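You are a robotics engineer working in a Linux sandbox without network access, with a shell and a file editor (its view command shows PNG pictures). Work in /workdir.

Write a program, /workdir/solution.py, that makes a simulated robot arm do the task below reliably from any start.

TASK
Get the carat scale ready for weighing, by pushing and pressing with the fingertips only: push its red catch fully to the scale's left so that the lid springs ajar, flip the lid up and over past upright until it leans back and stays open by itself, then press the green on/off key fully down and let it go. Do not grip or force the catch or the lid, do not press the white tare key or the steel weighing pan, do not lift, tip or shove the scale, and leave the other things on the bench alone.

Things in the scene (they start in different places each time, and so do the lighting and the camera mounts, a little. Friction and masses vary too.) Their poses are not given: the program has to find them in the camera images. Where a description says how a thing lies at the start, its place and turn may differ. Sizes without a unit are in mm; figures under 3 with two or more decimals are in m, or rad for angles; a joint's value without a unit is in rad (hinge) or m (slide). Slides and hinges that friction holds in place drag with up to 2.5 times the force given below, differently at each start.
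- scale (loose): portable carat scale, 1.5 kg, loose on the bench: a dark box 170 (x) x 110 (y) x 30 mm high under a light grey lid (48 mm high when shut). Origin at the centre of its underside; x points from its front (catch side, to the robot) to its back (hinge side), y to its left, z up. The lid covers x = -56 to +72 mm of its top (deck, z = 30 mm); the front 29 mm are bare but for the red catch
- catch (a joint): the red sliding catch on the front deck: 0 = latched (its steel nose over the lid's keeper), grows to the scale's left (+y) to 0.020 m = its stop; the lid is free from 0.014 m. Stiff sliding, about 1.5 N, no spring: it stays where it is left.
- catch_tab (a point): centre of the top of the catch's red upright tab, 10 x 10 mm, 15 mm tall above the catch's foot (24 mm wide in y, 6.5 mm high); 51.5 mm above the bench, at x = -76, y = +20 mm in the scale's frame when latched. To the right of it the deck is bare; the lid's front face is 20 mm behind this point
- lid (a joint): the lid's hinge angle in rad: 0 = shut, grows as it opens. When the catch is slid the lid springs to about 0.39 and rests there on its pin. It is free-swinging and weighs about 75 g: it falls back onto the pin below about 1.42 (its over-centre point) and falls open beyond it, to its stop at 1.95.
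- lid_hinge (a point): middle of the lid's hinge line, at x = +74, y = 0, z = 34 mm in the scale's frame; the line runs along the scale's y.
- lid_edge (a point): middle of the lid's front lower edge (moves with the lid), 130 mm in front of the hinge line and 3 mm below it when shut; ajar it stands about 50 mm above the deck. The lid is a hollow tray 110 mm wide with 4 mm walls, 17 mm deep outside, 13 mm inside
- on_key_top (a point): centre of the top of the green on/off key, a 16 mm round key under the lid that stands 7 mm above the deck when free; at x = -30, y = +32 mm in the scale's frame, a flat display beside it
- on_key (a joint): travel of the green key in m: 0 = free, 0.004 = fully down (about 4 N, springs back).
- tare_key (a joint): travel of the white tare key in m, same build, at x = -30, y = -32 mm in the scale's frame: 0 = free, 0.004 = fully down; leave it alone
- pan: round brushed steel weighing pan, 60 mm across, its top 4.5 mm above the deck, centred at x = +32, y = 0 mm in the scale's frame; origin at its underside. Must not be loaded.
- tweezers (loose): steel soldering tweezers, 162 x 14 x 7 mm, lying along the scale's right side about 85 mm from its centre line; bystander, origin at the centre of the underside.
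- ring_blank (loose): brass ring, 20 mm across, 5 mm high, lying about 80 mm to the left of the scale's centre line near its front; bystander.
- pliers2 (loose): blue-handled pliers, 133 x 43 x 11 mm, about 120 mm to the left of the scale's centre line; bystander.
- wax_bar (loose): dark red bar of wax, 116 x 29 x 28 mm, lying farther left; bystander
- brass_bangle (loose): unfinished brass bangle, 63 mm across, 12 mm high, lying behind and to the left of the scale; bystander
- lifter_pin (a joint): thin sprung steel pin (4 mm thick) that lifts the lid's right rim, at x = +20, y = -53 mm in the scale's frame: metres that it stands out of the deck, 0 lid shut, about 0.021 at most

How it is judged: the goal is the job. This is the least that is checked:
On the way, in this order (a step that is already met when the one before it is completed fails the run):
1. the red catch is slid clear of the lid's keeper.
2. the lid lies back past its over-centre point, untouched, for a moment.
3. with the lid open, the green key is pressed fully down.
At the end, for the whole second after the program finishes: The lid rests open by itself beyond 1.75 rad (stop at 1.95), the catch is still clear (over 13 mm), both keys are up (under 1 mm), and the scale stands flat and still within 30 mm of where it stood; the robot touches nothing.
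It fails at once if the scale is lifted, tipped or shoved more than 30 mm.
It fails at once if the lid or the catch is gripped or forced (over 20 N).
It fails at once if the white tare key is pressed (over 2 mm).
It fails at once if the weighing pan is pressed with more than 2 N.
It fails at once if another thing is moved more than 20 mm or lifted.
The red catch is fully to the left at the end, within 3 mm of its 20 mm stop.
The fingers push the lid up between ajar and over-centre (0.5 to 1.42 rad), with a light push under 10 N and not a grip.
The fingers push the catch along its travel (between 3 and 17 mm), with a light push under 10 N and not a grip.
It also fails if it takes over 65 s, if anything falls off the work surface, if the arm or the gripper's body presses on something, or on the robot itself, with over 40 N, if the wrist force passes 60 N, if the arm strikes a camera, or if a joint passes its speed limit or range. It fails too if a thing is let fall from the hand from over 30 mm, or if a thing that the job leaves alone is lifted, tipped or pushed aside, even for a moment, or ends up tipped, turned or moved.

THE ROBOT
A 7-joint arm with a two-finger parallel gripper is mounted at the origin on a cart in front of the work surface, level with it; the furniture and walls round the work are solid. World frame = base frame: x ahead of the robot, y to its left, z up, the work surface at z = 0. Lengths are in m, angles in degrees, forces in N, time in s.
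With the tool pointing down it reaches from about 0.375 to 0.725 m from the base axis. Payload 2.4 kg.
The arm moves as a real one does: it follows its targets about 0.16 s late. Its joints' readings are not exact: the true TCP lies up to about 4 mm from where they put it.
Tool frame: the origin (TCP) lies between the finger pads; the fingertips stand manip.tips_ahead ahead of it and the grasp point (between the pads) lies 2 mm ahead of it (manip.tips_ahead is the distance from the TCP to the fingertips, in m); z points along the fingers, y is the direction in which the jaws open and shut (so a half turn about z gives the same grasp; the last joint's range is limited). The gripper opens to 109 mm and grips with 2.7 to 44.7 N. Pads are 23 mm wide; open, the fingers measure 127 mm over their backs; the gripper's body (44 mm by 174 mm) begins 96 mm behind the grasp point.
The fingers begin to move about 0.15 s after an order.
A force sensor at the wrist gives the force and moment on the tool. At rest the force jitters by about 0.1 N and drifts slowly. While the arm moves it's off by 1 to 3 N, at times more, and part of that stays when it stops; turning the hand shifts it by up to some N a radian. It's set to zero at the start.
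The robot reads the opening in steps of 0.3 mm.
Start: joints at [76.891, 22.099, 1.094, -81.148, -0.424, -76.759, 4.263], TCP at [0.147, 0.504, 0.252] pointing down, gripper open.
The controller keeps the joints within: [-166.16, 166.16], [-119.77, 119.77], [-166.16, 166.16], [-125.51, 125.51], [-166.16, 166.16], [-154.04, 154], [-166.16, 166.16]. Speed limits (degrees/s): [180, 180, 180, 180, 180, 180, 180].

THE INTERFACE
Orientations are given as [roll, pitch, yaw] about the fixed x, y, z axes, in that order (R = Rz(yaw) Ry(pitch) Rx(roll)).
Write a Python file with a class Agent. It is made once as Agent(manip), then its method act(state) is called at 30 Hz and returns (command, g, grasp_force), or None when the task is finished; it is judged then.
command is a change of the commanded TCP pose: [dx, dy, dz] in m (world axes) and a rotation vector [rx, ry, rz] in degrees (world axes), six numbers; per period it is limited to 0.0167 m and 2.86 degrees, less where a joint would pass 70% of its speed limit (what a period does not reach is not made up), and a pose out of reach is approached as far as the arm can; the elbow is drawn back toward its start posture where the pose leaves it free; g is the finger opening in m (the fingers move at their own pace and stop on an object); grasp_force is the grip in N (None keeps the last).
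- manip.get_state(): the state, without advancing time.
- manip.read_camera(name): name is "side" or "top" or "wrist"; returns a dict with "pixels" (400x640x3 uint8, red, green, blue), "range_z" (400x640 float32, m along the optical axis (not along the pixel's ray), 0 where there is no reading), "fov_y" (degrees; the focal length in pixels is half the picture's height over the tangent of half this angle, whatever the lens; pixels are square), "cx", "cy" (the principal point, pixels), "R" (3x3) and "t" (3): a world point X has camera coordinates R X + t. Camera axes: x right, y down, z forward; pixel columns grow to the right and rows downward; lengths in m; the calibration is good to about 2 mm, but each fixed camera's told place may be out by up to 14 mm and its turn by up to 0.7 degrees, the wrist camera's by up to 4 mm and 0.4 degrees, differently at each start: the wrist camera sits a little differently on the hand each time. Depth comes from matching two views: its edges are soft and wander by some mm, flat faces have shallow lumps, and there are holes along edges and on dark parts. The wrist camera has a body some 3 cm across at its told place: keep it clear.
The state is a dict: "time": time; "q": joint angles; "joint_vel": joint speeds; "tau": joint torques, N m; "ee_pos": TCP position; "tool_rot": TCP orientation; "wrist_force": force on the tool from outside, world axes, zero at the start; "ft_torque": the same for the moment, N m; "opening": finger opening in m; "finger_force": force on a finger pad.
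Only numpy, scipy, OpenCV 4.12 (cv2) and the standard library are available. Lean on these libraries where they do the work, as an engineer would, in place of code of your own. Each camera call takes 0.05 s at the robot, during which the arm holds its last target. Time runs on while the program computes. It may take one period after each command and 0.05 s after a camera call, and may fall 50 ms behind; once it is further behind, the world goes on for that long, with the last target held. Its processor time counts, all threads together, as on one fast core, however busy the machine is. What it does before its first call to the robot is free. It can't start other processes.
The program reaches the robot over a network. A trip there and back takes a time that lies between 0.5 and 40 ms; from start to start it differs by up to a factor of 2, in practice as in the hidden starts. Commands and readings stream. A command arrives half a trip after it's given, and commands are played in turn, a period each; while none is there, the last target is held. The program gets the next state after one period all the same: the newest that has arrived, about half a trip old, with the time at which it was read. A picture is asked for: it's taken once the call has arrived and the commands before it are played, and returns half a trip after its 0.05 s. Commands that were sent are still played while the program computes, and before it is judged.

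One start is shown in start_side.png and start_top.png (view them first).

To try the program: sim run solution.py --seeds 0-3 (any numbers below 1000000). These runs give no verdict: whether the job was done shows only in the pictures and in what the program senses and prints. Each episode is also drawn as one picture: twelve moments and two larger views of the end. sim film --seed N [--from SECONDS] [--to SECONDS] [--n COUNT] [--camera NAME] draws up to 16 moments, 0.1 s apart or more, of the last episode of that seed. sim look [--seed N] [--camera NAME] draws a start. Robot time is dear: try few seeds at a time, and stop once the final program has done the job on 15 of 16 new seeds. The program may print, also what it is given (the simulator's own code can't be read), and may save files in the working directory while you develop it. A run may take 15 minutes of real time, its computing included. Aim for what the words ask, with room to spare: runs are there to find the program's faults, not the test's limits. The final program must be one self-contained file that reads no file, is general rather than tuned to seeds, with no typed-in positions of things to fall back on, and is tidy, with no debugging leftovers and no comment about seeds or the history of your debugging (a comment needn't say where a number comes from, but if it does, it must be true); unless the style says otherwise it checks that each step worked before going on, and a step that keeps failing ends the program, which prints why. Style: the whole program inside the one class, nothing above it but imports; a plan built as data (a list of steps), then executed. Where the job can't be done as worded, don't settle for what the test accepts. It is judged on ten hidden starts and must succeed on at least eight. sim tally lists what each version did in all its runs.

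View /workdir/start_side.png

View /workdir/start_top.png

```bash
cd /workdir; ls -la; sim --help; nproc; python -V
```

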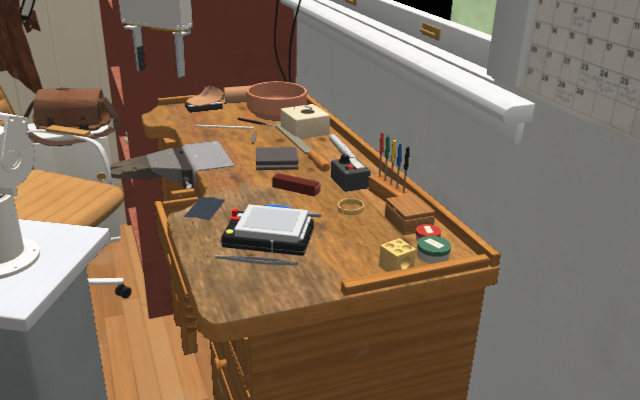

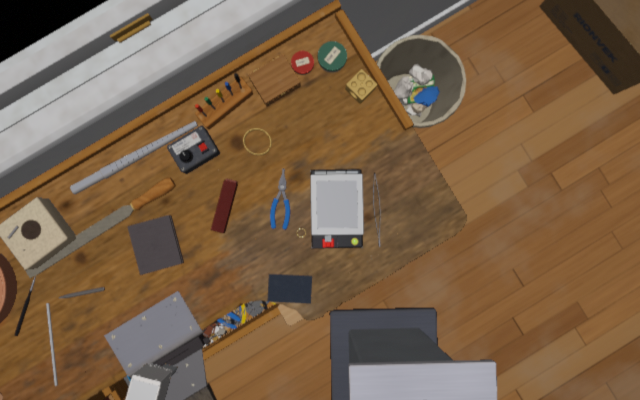

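```text
total 612
drwxr-xr-x  3 agent agent   4096 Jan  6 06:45 .
drwxr-xr-x 23 root  root    4096 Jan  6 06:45 ..
drwxr-xr-x  2 agent agent   4096 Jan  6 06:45 pics
-rw-r--r--  1 agent agent 302397 Jan  1  1970 start_side.png
-rw-r--r--  1 agent agent 308628 Jan  1  1970 start_top.png
usage: sim [-h] {run,look,film,tally} ...

positional arguments:
  {run,look,film,tally}

options:
  -h, --help            show this help message and exit
4
Python 3.13.15
```

```bash
cd /workdir; for c in run look film tally; do sim $c --help; done; ls pics; sim tally; python -c "import matplotlib; print('mpl')"; pip list 2>/dev/null
```

```bash
cd /workdir; for s in 1 2 3; do sim look --seed $s --camera top; done; sim look --seed 1 --camera wrist; ls pics
```

```text
usage: sim run [-h] [--seeds SEEDS] [--film] program

positional arguments:
  program

options:
  -h, --help     show this help message and exit
  --seeds SEEDS
  --film
usage: sim look [-h] [--seed SEED] [--camera CAMERA]

options:
  -h, --help       show this help message and exit
  --seed SEED
  --camera CAMERA
usage: sim film [-h] [--seed SEED] [--from START] [--to STOP] [--n N]
                [--camera CAMERA]

options:
  -h, --help       show this help message and exit
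  --seed SEED
  --from START
  --to STOP
  --n N
  --camera CAMERA
usage: sim tally [-h] [program]

positional arguments:
  program

options:
  -h, --help  show this help message and exit
no runs yet
Traceback (most recent call last):
  File "<string>", line 1, in <module>
    import matplotlib; print('mpl')
    ^^^^^^^^^^^^^^^^^
ModuleNotFoundError: No module named 'matplotlib'
```

```text
picture: /workdir/pics/look_1.png
picture: /workdir/pics/look_2.png
picture: /workdir/pics/look_3.png
picture: /workdir/pics/look_4.png
look_1.png
look_2.png
look_3.png
look_4.png
```

```bash
cd /workdir; python -c "
import cv2,numpy as np
a=[cv2.imread(f'pics/look_{i}.png') for i in (1,2,3,4)]
print([x.shape for x in a])
cv2.imwrite('m.png',np.vstack([np.hstack(a[:2]),np.hstack(a[2:])]))"
```

View /workdir/m.png

```text
[(400, 640, 3), (400, 640, 3), (400, 640, 3), (400, 640, 3)]
```

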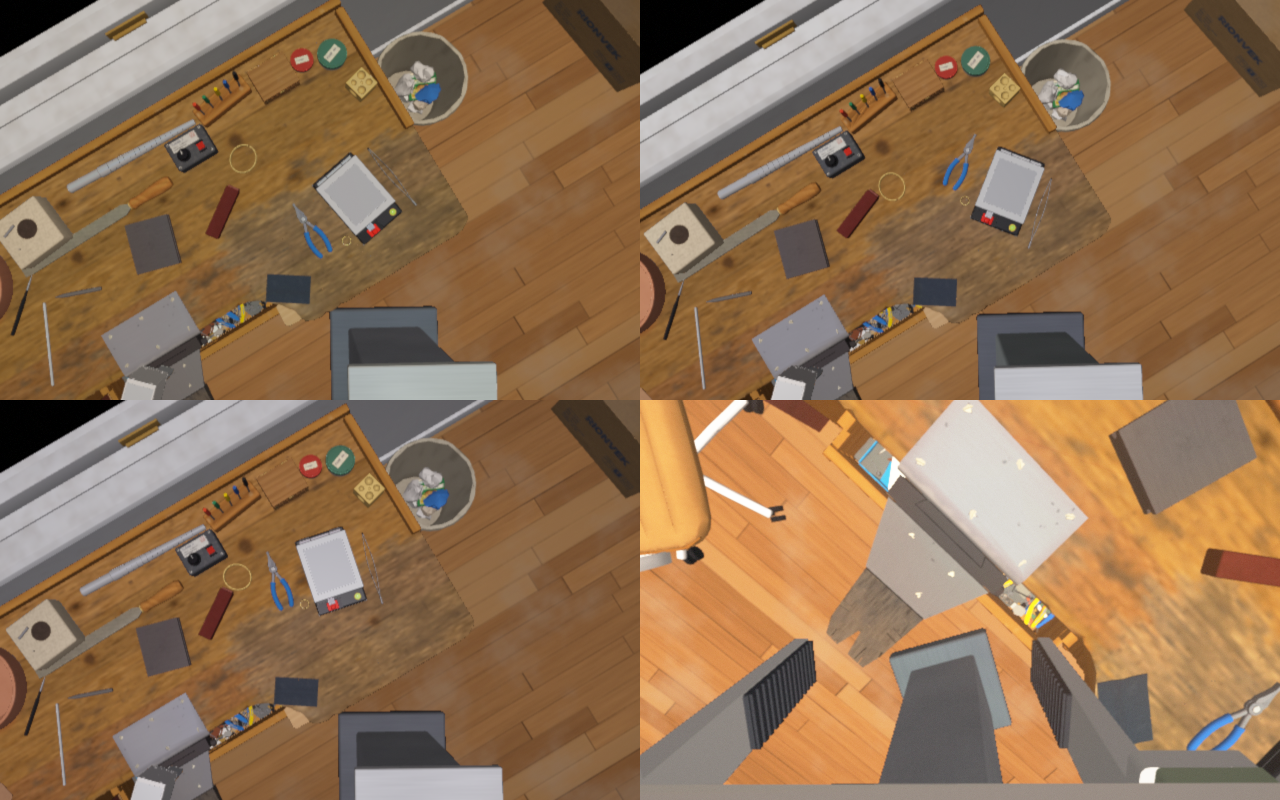

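```bash
cd /workdir; mkdir -p data; cat > probe0.py <<'E'
import numpy as np, pickle, time
class Agent:
    def __init__(s,m):
        s.m=m
    def act(s,st):
        print([a for a in dir(s.m) if not a.startswith('_')], s.m.tips_ahead)
        print(st)
        d={n:s.m.read_camera(n) for n in ('top','side','wrist')}
        for n in d: print(n,{k:v for k,v in d[n].items() if k not in('pixels','range_z')}, -d[n]['R'].T@d[n]['t'])
        d['st']=st
        pickle.dump(d,open(f'data/p0_{int(time.time()*1000)}.pkl','wb'))
        return None
E
sim run probe0.py --seeds 1-1; ls data
```

```text
seed 1: ran (1.48 s)
  peaks (forces smoothed over 0.04 s; joint_speed as a share of its limit): {'wrist_N': 0.01, 'joint_speed': 0.0}
  printed:
    ['MotionError', 'get_state', 'read_camera', 'tips_ahead'] 0.014
    {'time': 0.0, 'q': array([ 76.78792619,  22.10097574,   1.2591635 , -81.15249426,
            -0.26958027, -76.68208952,   4.31728784]), 'joint_vel': array([-0.17154522, -0.03055602,  0.21479146,  0.19659373,  0.12672904,
            0.1596344 ,  0.08674909]), 'tau': array([-8.73800178e-02, -2.41677186e+01, -1.02827537e+00,  1.04402377e+01,
           -3.73874809e-01, -1.29675908e-03,  5.42739672e-03]), 'ee_pos': array([0.14589592, 0.50483432, 0.25224043]), 'tool_rot': array([-1.79784048e+02, -5.35276277e-02,  7.36988605e+01]), 'wrist_force': array([0., 0., 0.]), 'ft_torque': array([ 0.00622979, -0.01425347,  0.00421703]), 'finger_force': 0.0, 'opening': 0.10879000000000001}
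    top {'fov_y': 35.013125984295556, 'cx': 319.5952756584804, 'cy': 193.89790417441202, 'R': array([[-1.90144781e-02, -9.99819104e-01,  4.57353016e-04],
           [-9.98928553e-01,  1.89782339e-02, -4.22086850e-02],
           [ 4.21923698e-02, -1.25943910e-03, -9.99108712e-01]]), 't': array([0.23973885, 0.50569436, 1.3462181 ])} [0.45291091 0.23179378 1.36625328]
    side {'fov_y': 34.644212293228684, 'cx': 302.2210469561968, 'cy': 198.70167295993255, 'R': array([[ 0.9786153 ,  0.20526427, -0.01336718],
           [ 0.08702045, -0.47200824, -0.87728881],
           [-0.18638547,  0.85736503, -0.47977668]]), 't': array([-0.56015462,  0.08644529,  1.262867  ])} [ 0.77603343 -0.92695538  0.67424393]
    wrist {'fov_y': 56.28219829407698, 'cx': 317.827782375681, 'cy': 203.02925685927278, 'R': array([[ 0.95984273, -0.28051656, -0.00351937],
           [-0.27132716, -0.93144157,  0.24248334],
           [-0.07129868, -0.23179097, -0.97014919]]), 't': array([-0.01282531,  0.47809919,  0.5469055 ])} [0.18102522 0.56849151 0.41460371]
1 run
p0_1799217977874.pkl
```

```bash
cd /workdir; cat > u.py <<'E'
import numpy as np,cv2,pickle,glob
def cloud(c):
    h,w=c['range_z'].shape; f=h/2/np.tan(np.radians(c['fov_y'])/2)
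    v,u=np.mgrid[:h,:w]; z=c['range_z']
    P=np.stack([(u-c['cx'])/f*z,(v-c['cy'])/f*z,z],-1)
    return (P-c['t'])@c['R']
def hm(c,lo=-.02,hi=.08):
    Z=cloud(c)[...,2]; im=cv2.applyColorMap((np.clip((Z-lo)/(hi-lo),0,1)*255).astype(np.uint8),cv2.COLORMAP_TURBO); im[c['range_z']==0]=0; return im
def pair(c,**k): return np.hstack([c['pixels'][...,::-1],hm(c,**k)])
E
python -c "
from u import *
d=pickle.load(open(glob.glob('data/p0*')[0],'rb'))
cv2.imwrite('m.png',np.vstack([pair(d['top']),pair(d['side']),pair(d['wrist'],lo=.2,hi=.35)]))
print(cloud(d['top'])[195,355])
"
```

View /workdir/m.png

```text
[0.50502446 0.1563189  0.04450108]
```

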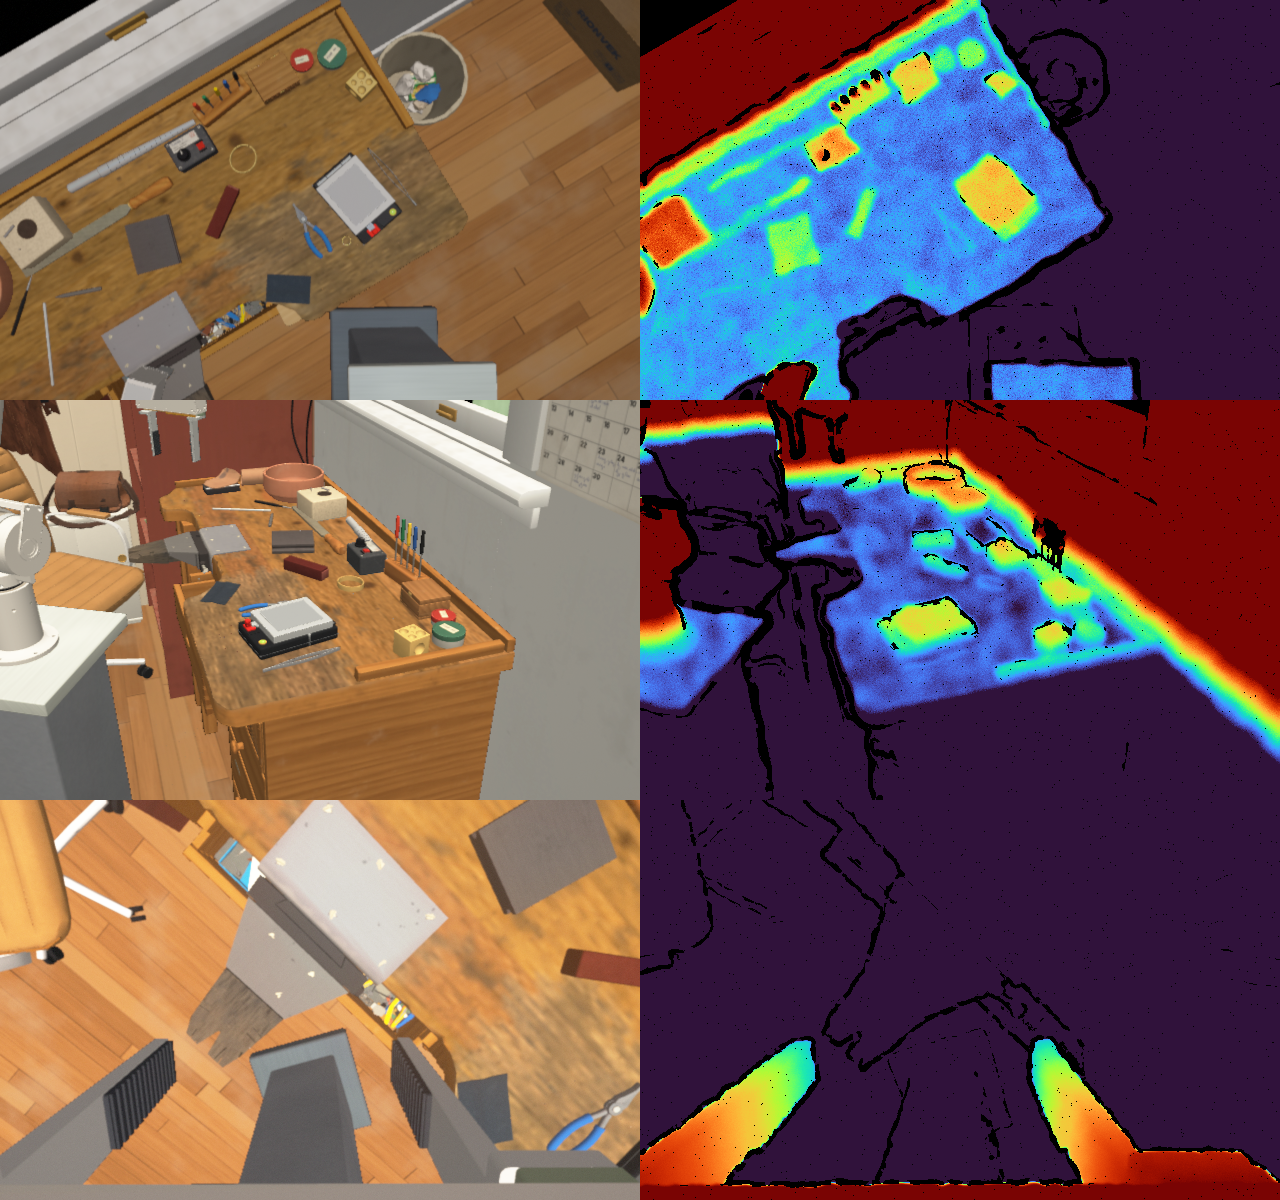

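```bash
cd /workdir; cat > probe1.py <<'E'
import numpy as np, pickle, time, cv2
from scipy.spatial.transform import Rotation as Rot
def cloud(c):
    h,w=c['range_z'].shape; f=h/2/np.tan(np.radians(c['fov_y'])/2)
    v,u=np.mgrid[:h,:w]; z=c['range_z']
    P=np.stack([(u-c['cx'])/f*z,(v-c['cy'])/f*z,z],-1)
    return (P-c['t'])@c['R']
class Agent:
    def __init__(s,m):
        s.m=m; s.g=None; s.log=[]; s.pics={}; s.grip=0.0
    def act(s,st):
        s.st=st
        if s.g is None:
            s.p=st['ee_pos'].copy(); s.R=Rot.from_euler('xyz',st['tool_rot'],degrees=True); s.g=s.run()
        c=next(s.g,None)
        s.log.append(dict(st,cp=s.p.copy(),cR=s.R.as_quat()))
        if c is None:
            pickle.dump((s.log,s.pics),open(f'data/p1_{int(time.time())}.pkl','wb')); return None
        return c,s.grip,10
    def move(s,p,R,v=.25,w=50,hold=15):
        p0,R0=s.p,s.R; rv=(R*R0.inv()).as_rotvec()
        n=int(30*1.5*max(np.linalg.norm(p-p0)/v,np.degrees(np.linalg.norm(rv))/w))+4
        for i in range(1,n+1):
            a=i/n; a=a*a*(3-2*a); q=p0+a*(p-p0); Q=Rot.from_rotvec(a*rv)*R0
            c=np.r_[q-s.p,(Q*s.R.inv()).as_rotvec(degrees=True)]; s.p,s.R=q,Q; yield c
        for i in range(hold): yield np.zeros(6)
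        print(round(s.st['time'],2),(s.st['ee_pos']-p).round(4),s.st['q'].round(),s.st['wrist_force'].round(2))
    def snap(s,k,n='wrist'):
        s.pics[k]=dict(s.m.read_camera(n),st=s.m.get_state())
    def run(s):
        c=s.m.read_camera('top'); P=cloud(c); hsv=cv2.cvtColor(c['pixels'],cv2.COLOR_RGB2HSV); s.pics['top']=c
        m=(P[...,2]>.03)&(P[...,2]<.07)&(hsv[...,1]<40)&(hsv[...,2]>90)
        n,l,stt,_=cv2.connectedComponentsWithStats(m.astype(np.uint8))
        red=((hsv[...,0]<6)|(hsv[...,0]>172))&(hsv[...,1]>150)&(hsv[...,2]>100)&(c['range_z']>0)
        for i in range(1,n):
            if stt[i,4]<1500: continue
            ce,wh,an=cv2.minAreaRect(P[l==i][:,:2].astype(np.float32)); ce=np.array(ce)
            r=P[red][:,:2]; r=r[np.linalg.norm(r-ce,axis=1)<.11]
            print(ce,wh,an,len(r))
            if len(r)>5 and max(wh)<.15:
                d=ce-np.median(r,0); a=np.radians(an+90*np.arange(4)); yaw=a[np.argmax(np.cos(a)*d[0]+np.sin(a)*d[1])]; o=np.r_[ce,0]
        S=Rot.from_euler('z',yaw); o=o-S.apply([.008,0,0]); print(o,np.degrees(yaw)); s.pics['pose']=(o,yaw)
        def T(t): return S*Rot.from_euler('y',-t,degrees=True)*Rot.from_euler('x',180,degrees=True)
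        W=lambda *x:o+S.apply(x)
        yield from s.move(W(-.09,0,.2),T(0)); s.snap('a')
        yield from s.move(W(-.09,0,.12),T(0)); s.snap('b');s.snap('b2')
        yield from s.move(W(-.11,0,.085),T(0)); s.snap('c');s.snap('cs','side')
        yield from s.move(W(-.11,0,.12),T(25)); s.snap('d')
        yield from s.move(W(-.09,0,.10),T(40)); s.snap('e');s.snap('es','side')
        yield from s.move(W(.05,0,.18),T(30))
E
sim run probe1.py --seeds 1-1; python -c "
from u import *
log,p=pickle.load(open(sorted(glob.glob('data/p1*'))[-1],'rb'))
cv2.imwrite('m.png',np.vstack([pair(p[k],lo=0,hi=.1) for k in ['b','c','e']]+[np.hstack([p[k]['pixels'][...,::-1] for k in ('cs','es')])]))"
```

View /workdir/m.png

```text
seed 1: ran (11.51 s)
  peaks (forces smoothed over 0.04 s; joint_speed as a share of its limit): {'wrist_N': 1.34, 'joint_speed': 0.67}
  printed:
    [0.72459888 0.56311071] (0.012525629252195358, 0.7884456515312195) 29.968421936035156 3
    [0.50438392 0.15437421] (0.1482754796743393, 0.11082497239112854) 40.13114547729492 80
    [0.49826735 0.1492179  0.        ] 40.13114547729492
    3.69 [ 0.0022 -0.0003 -0.    ] [ 27.  17. -14. -99.   4. -65. -28.] [-0.28 -0.08 -0.13]
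    4.86 [ 0.0011 -0.0008  0.0004] [  24.   22.  -10. -107.    5.  -52.  -28.] [-0.15  0.19  0.17]
    5.85 [ 0.0012 -0.0008  0.0003] [  23.   23.   -9. -112.    5.  -45.  -29.] [-0.24  0.05  0.04]
    7.34 [ 0.001  -0.0012 -0.    ] [  13.   12.  -11. -125.   38.  -28.  -69.] [-0.47 -0.   -0.15]
    8.47 [-0.0087 -0.0028  0.0017] [  38.   36.  -60. -125.   89.  -57. -121.] [-0.25 -0.21 -0.35]
    10.2 [-0.0079 -0.0031  0.0019] [ 50.  36. -56. -96.  58. -54. -67.] [ 0.09 -0.05  0.43]
seed 1 drawn, picture: /workdir/pics/film_2_1.png
1 run
```

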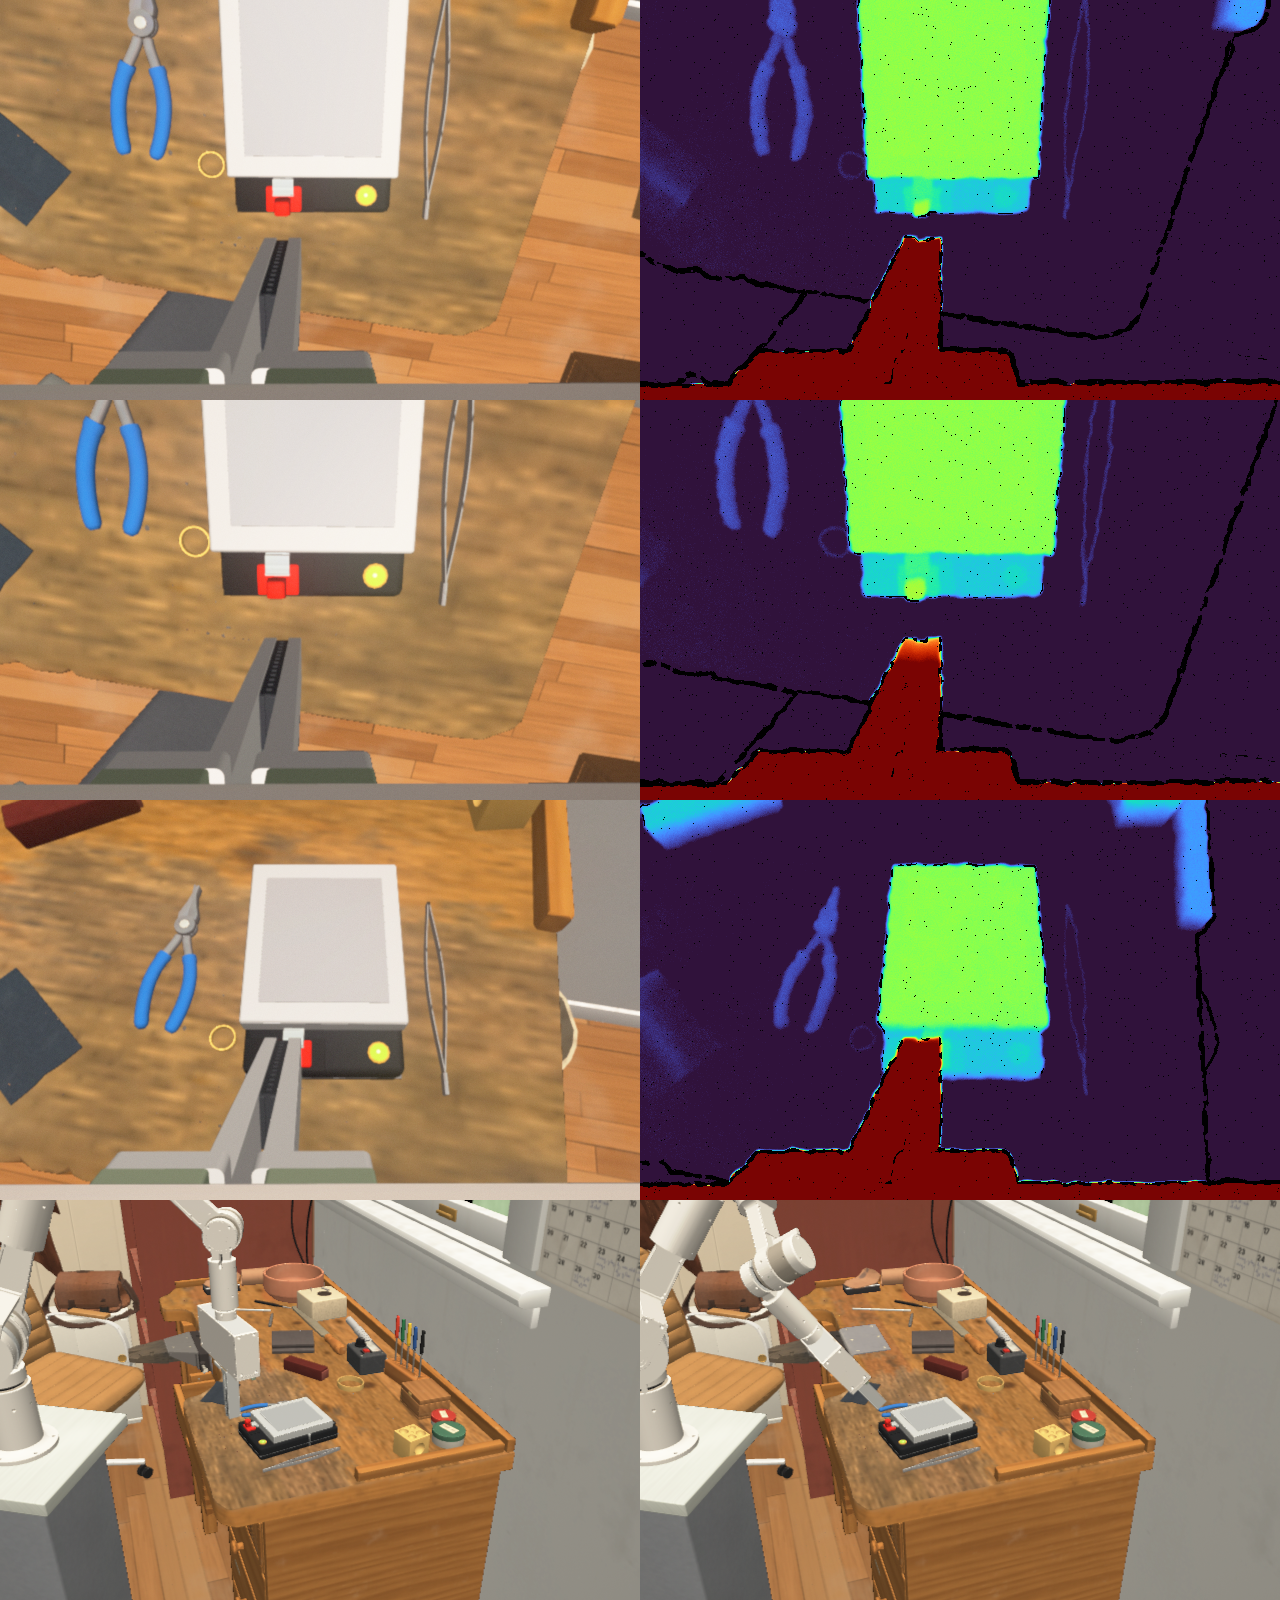

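```bash
cd /workdir; cat > kin.py <<'E'
from u import *
from scipy.spatial.transform import Rotation as Rot
from scipy.optimize import least_squares
import itertools
log,p=pickle.load(open(sorted(glob.glob('data/p1*'))[0],'rb'))
L=log[::5]
Q=np.radians([l['q'] for l in L]);P=np.array([l['ee_pos'] for l in L]);R=Rot.from_euler('xyz',[l['tool_rot'] for l in L],degrees=True)
def chain(Q,sg):
    Rs=[];r=Rot.identity(len(Q))
    for i,a in enumerate('zyzyzyz'):
        r=r*Rot.from_euler(a,sg[i]*Q[:,i:i+1]);Rs.append(r)
    return Rs
best=[]
for sg in itertools.product([1,-1],repeat=7):
    d=chain(Q,sg)[-1].inv()*R; best.append(((d*d.mean().inv()).magnitude().max(),sg,d.mean().as_euler('xyz',degrees=True)))
best.sort(key=lambda x:x[0]);print(best[:2])
Rs=chain(Q,best[0][1])
cols=[np.tile([0,0,1.],(len(Q),1)),Rs[1].apply([0,0,1]),Rs[3].apply([0,0,1]),Rs[5].apply([0,0,1]),Rs[2].apply([1,0,0]),Rs[3].apply([1,0,0]),Rs[0].apply([1,0,0]),Rs[5].apply([1,0,0])]
A=np.stack([c.ravel() for c in cols],1);x=np.linalg.lstsq(A,P.ravel(),rcond=None)[0];print(x.round(4),np.abs(A@x-P.ravel()).max())
for k in 'abcde':
    c=p[k];st=c['st'];Rt=Rot.from_euler('xyz',st['tool_rot'],degrees=True)
    print(Rt.inv().apply(-c['R'].T@c['t']-st['ee_pos']).round(4))
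c=p['a'];st=c['st'];Rt=Rot.from_euler('xyz',st['tool_rot'],degrees=True);print(st['opening'],st['finger_force'])
X=Rt.inv().apply(cloud(c).reshape(-1,3)-st['ee_pos'])[c['range_z'].ravel()>0]*1000
for z in range(-80,24,4):
    m=(abs(X[:,2]-z)<2)&(abs(X[:,0])<30)&(abs(X[:,1])<40)
    if m.sum()>5:print(z,m.sum(),np.percentile(X[m,0],[5,50,95]).round(1),np.percentile(X[m,1],[1,50,99]).round(1))
cv2.imwrite('m.png',np.hstack([cv2.resize(p['c']['pixels'][130:330,220:360,::-1],None,fx=5,fy=5,interpolation=cv2.INTER_CUBIC),cv2.resize(hm(p['c'],.025,.1)[130:330,220:360],None,fx=5,fy=5,interpolation=cv2.INTER_NEAREST)]))
for l in log[::6]: print(round(l['time'],2),((l['ee_pos']-l['cp'])*1000).round(1),l['wrist_force'].round(2))
E
python kin.py
```

View /workdir/m.png

```text
[(np.float64(8.770645920582047e-16), (1, 1, 1, -1, 1, -1, 1), array([2.54444375e-14, 0.00000000e+00, 1.80000000e+02])), (np.float64(0.7248568822278594), (1, -1, 1, -1, 1, -1, 1), array([  4.20098984, -41.64342402, 178.72945803]))]
[ 0.2833  0.4073  0.3691  0.2996 -0.0491  0.0372  0.0267 -0.0288] 0.03800442706024945
[ 0.0713  0.0152 -0.1622]
[ 0.0711  0.0152 -0.1625]
[ 0.0711  0.0153 -0.1624]
[ 0.071   0.0153 -0.1623]
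[ 0.0711  0.0152 -0.1624]
0.000506 0.0
-80 314 [ 3.6 10.1 13. ] [-37.4  -5.6  28.9]
-76 444 [ 1.2  9.3 10.4] [-34.1  -5.6  28. ]
-72 613 [-1.2  9.1 10. ] [-21.3  -5.6  10.3]
-68 637 [-3.2  9.1 10. ] [-21.9  -5.6  22.4]
-64 594 [-2.5  9.1 10.1] [-16.7  -5.5  11.5]
-60 531 [-3.   9.2 10.1] [-21.   -5.3   8.6]
-56 467 [-4.5  9.2 10.2] [-16.5  -5.   13.7]
-52 428 [-4.9  9.  10.1] [-16.1  -5.1  17.7]
-48 439 [-8.2  8.4  9.9] [-17.   -5.   13.6]
-44 716 [-6.8  6.5  9.6] [-13.7  -3.7   8.2]
-40 330 [0.9 9.  9.8] [-17.8  -2.4   8.2]
-36 293 [-3.1  9.  10.1] [-17.1  -2.5   7.9]
-32 242 [1.7 9.1 9.8] [-20.7  -2.8   7.6]
-28 198 [-0.8  8.7  9.6] [-18.1  -2.    7.8]
-24 200 [4.8 8.7 9.4] [-14.2  -1.1   7.3]
-20 204 [1.2 8.6 9.3] [-13.1  -1.4   7.3]
-16 188 [2.  8.7 9.3] [-14.1  -1.9   7.1]
-12 170 [-5.2  8.6  9.4] [-24.5  -0.9   7.2]
-8 170 [6.1 8.9 9.6] [-14.3  -3.2   6.9]
-4 144 [4.7 8.9 9.8] [-16.5  -2.9   6.6]
0 130 [3.2 9.1 9.7] [-18.  -2.   7.]
4 113 [5.4 9.1 9.8] [-11.8  -1.6   6.8]
8 84 [-9.6  8.8  9.7] [-14.2  -2.6   6.4]
12 38 [-9.   8.1  9.3] [-16.5  -2.3   6.2]
16 19 [-10.1   6.5   8.1] [-13.   -2.4   6.1]
20 26 [0.7 5.5 6.5] [-13.3   2.2   5.7]
0.0 [-0.1  0.1  0. ] [0. 0. 0.]
0.26 [-4.4  6.5  1.3] [ 0.05  0.14 -0.43]
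0.46 [-10.9  15.1   2.7] [-0.48  0.19  0.06]
0.66 [-14.   21.    3.2] [ 0.11  0.28 -0.59]
0.86 [-17.4  26.5   3.9] [-0.72  0.28 -0.79]
1.06 [-20.3  31.1   4.4] [-1.27 -0.43  0.72]
1.26 [-22.6  34.5   4.9] [-0.1   1.03 -0.26]
1.46 [-24.1  36.8   5.1] [ 0.82  1.48 -0.99]
1.66 [-24.7  37.7   5.2] [-0.69  1.68 -0.79]
1.86 [-24.5  37.4   5.2] [-0.17  0.82  2.8 ]
2.06 [-23.6  35.8   5.7] [-1.19  0.4   0.1 ]
2.26 [-22.6  32.3   6.1] [1.37 1.   0.13]
2.46 [-21.4  26.7   4.4] [-0.15 -0.08 -0.08]
2.66 [-17.5  20.3   3.7] [0.2  0.12 1.45]
2.86 [-12.8  13.7   2.9] [ 0.45  0.35 -0.7 ]
3.06 [-6.4  6.2  1.9] [-0.24 -0.75 -0.48]
3.26 [-0.5  0.5  0.5] [ 0.27  0.16 -0.24]
3.46 [ 1.  -0.5 -0. ] [-0.29 -0.15  0.18]
3.66 [ 2.  -0.3 -0.2] [-0.25 -0.03 -0.4 ]
3.92 [ 1.5 -0.6 19.6] [-0.66 -0.04 -0.42]
4.12 [ 0.8 -0.6 37.6] [-0.3  -0.32  0.52]
4.33 [ 0.5 -0.2 22.6] [ 0.24 -0.2  -0.25]
4.53 [ 0.6 -0.5  3.6] [ 0.71  0.2  -0.06]
4.72 [ 1.  -0.6  0.9] [-0.09 -0.08  0.19]
5.05 [3.8 1.5 6.2] [-0.32 -0.03  0.2 ]
5.25 [12.   9.3 23.3] [-0.43  1.7  -0.94]
5.45 [2.5 1.1 5.5] [-0.34 -0.19 -0.9 ]
5.65 [ 1.4 -1.5  0.9] [-0.16  0.   -0.29]
5.85 [ 1.2 -0.8  0.2] [-0.24  0.05  0.04]
6.17 [ 1.5 -0.3 -6.6] [-0.37 -0.07 -0.14]
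6.38 [  0.    1.  -11.6] [-0.73  0.65 -0.35]
6.58 [ -0.2   1.4 -11.9] [-1.17  0.38  0.63]
6.78 [-0.3 -0.  -7.1] [-1.    0.27 -0.41]
6.97 [ 0.  -2.2 -1.7] [-0.82 -0.    0.06]
7.17 [ 0.8 -1.7 -0.4] [-0.4   0.04 -0.26]
7.44 [ 0.4 -1.5  0.8] [-0.5  -0.22  0.08]
7.64 [-4.6 -3.9  9.1] [-0.67 -0.53  0.32]
7.84 [-12.   -5.4   9.4] [-1.15  1.12  0.72]
8.04 [-15.1  -5.3  -1.5] [-1.23 -0.12 -1.2 ]
8.24 [-10.   -2.1   0.4] [-0.72  1.49 -0.25]
8.44 [-8.7 -2.8  1.7] [-0.5  -0.06 -0.24]
8.77 [-17.9 -11.2  -5.3] [-0.65 -0.07 -0.42]
8.97 [-30.2 -24.4 -15. ] [-0.9  -1.02 -0.58]
9.17 [-36.1 -30.  -20. ] [-0.6  -0.38 -0.43]
9.37 [-35.2 -26.7 -19.2] [-0.41 -1.25  0.01]
9.57 [-27.1 -18.9 -11.8] [0.08 0.77 0.79]
9.77 [-14.3  -6.4  -3.5] [0.16 0.39 0.65]
9.97 [-10.4  -3.7  -0.7] [-0.48 -0.12 -0.48]
10.17 [-8.2 -3.2  1.6] [-0.38  0.05  0.51]
```

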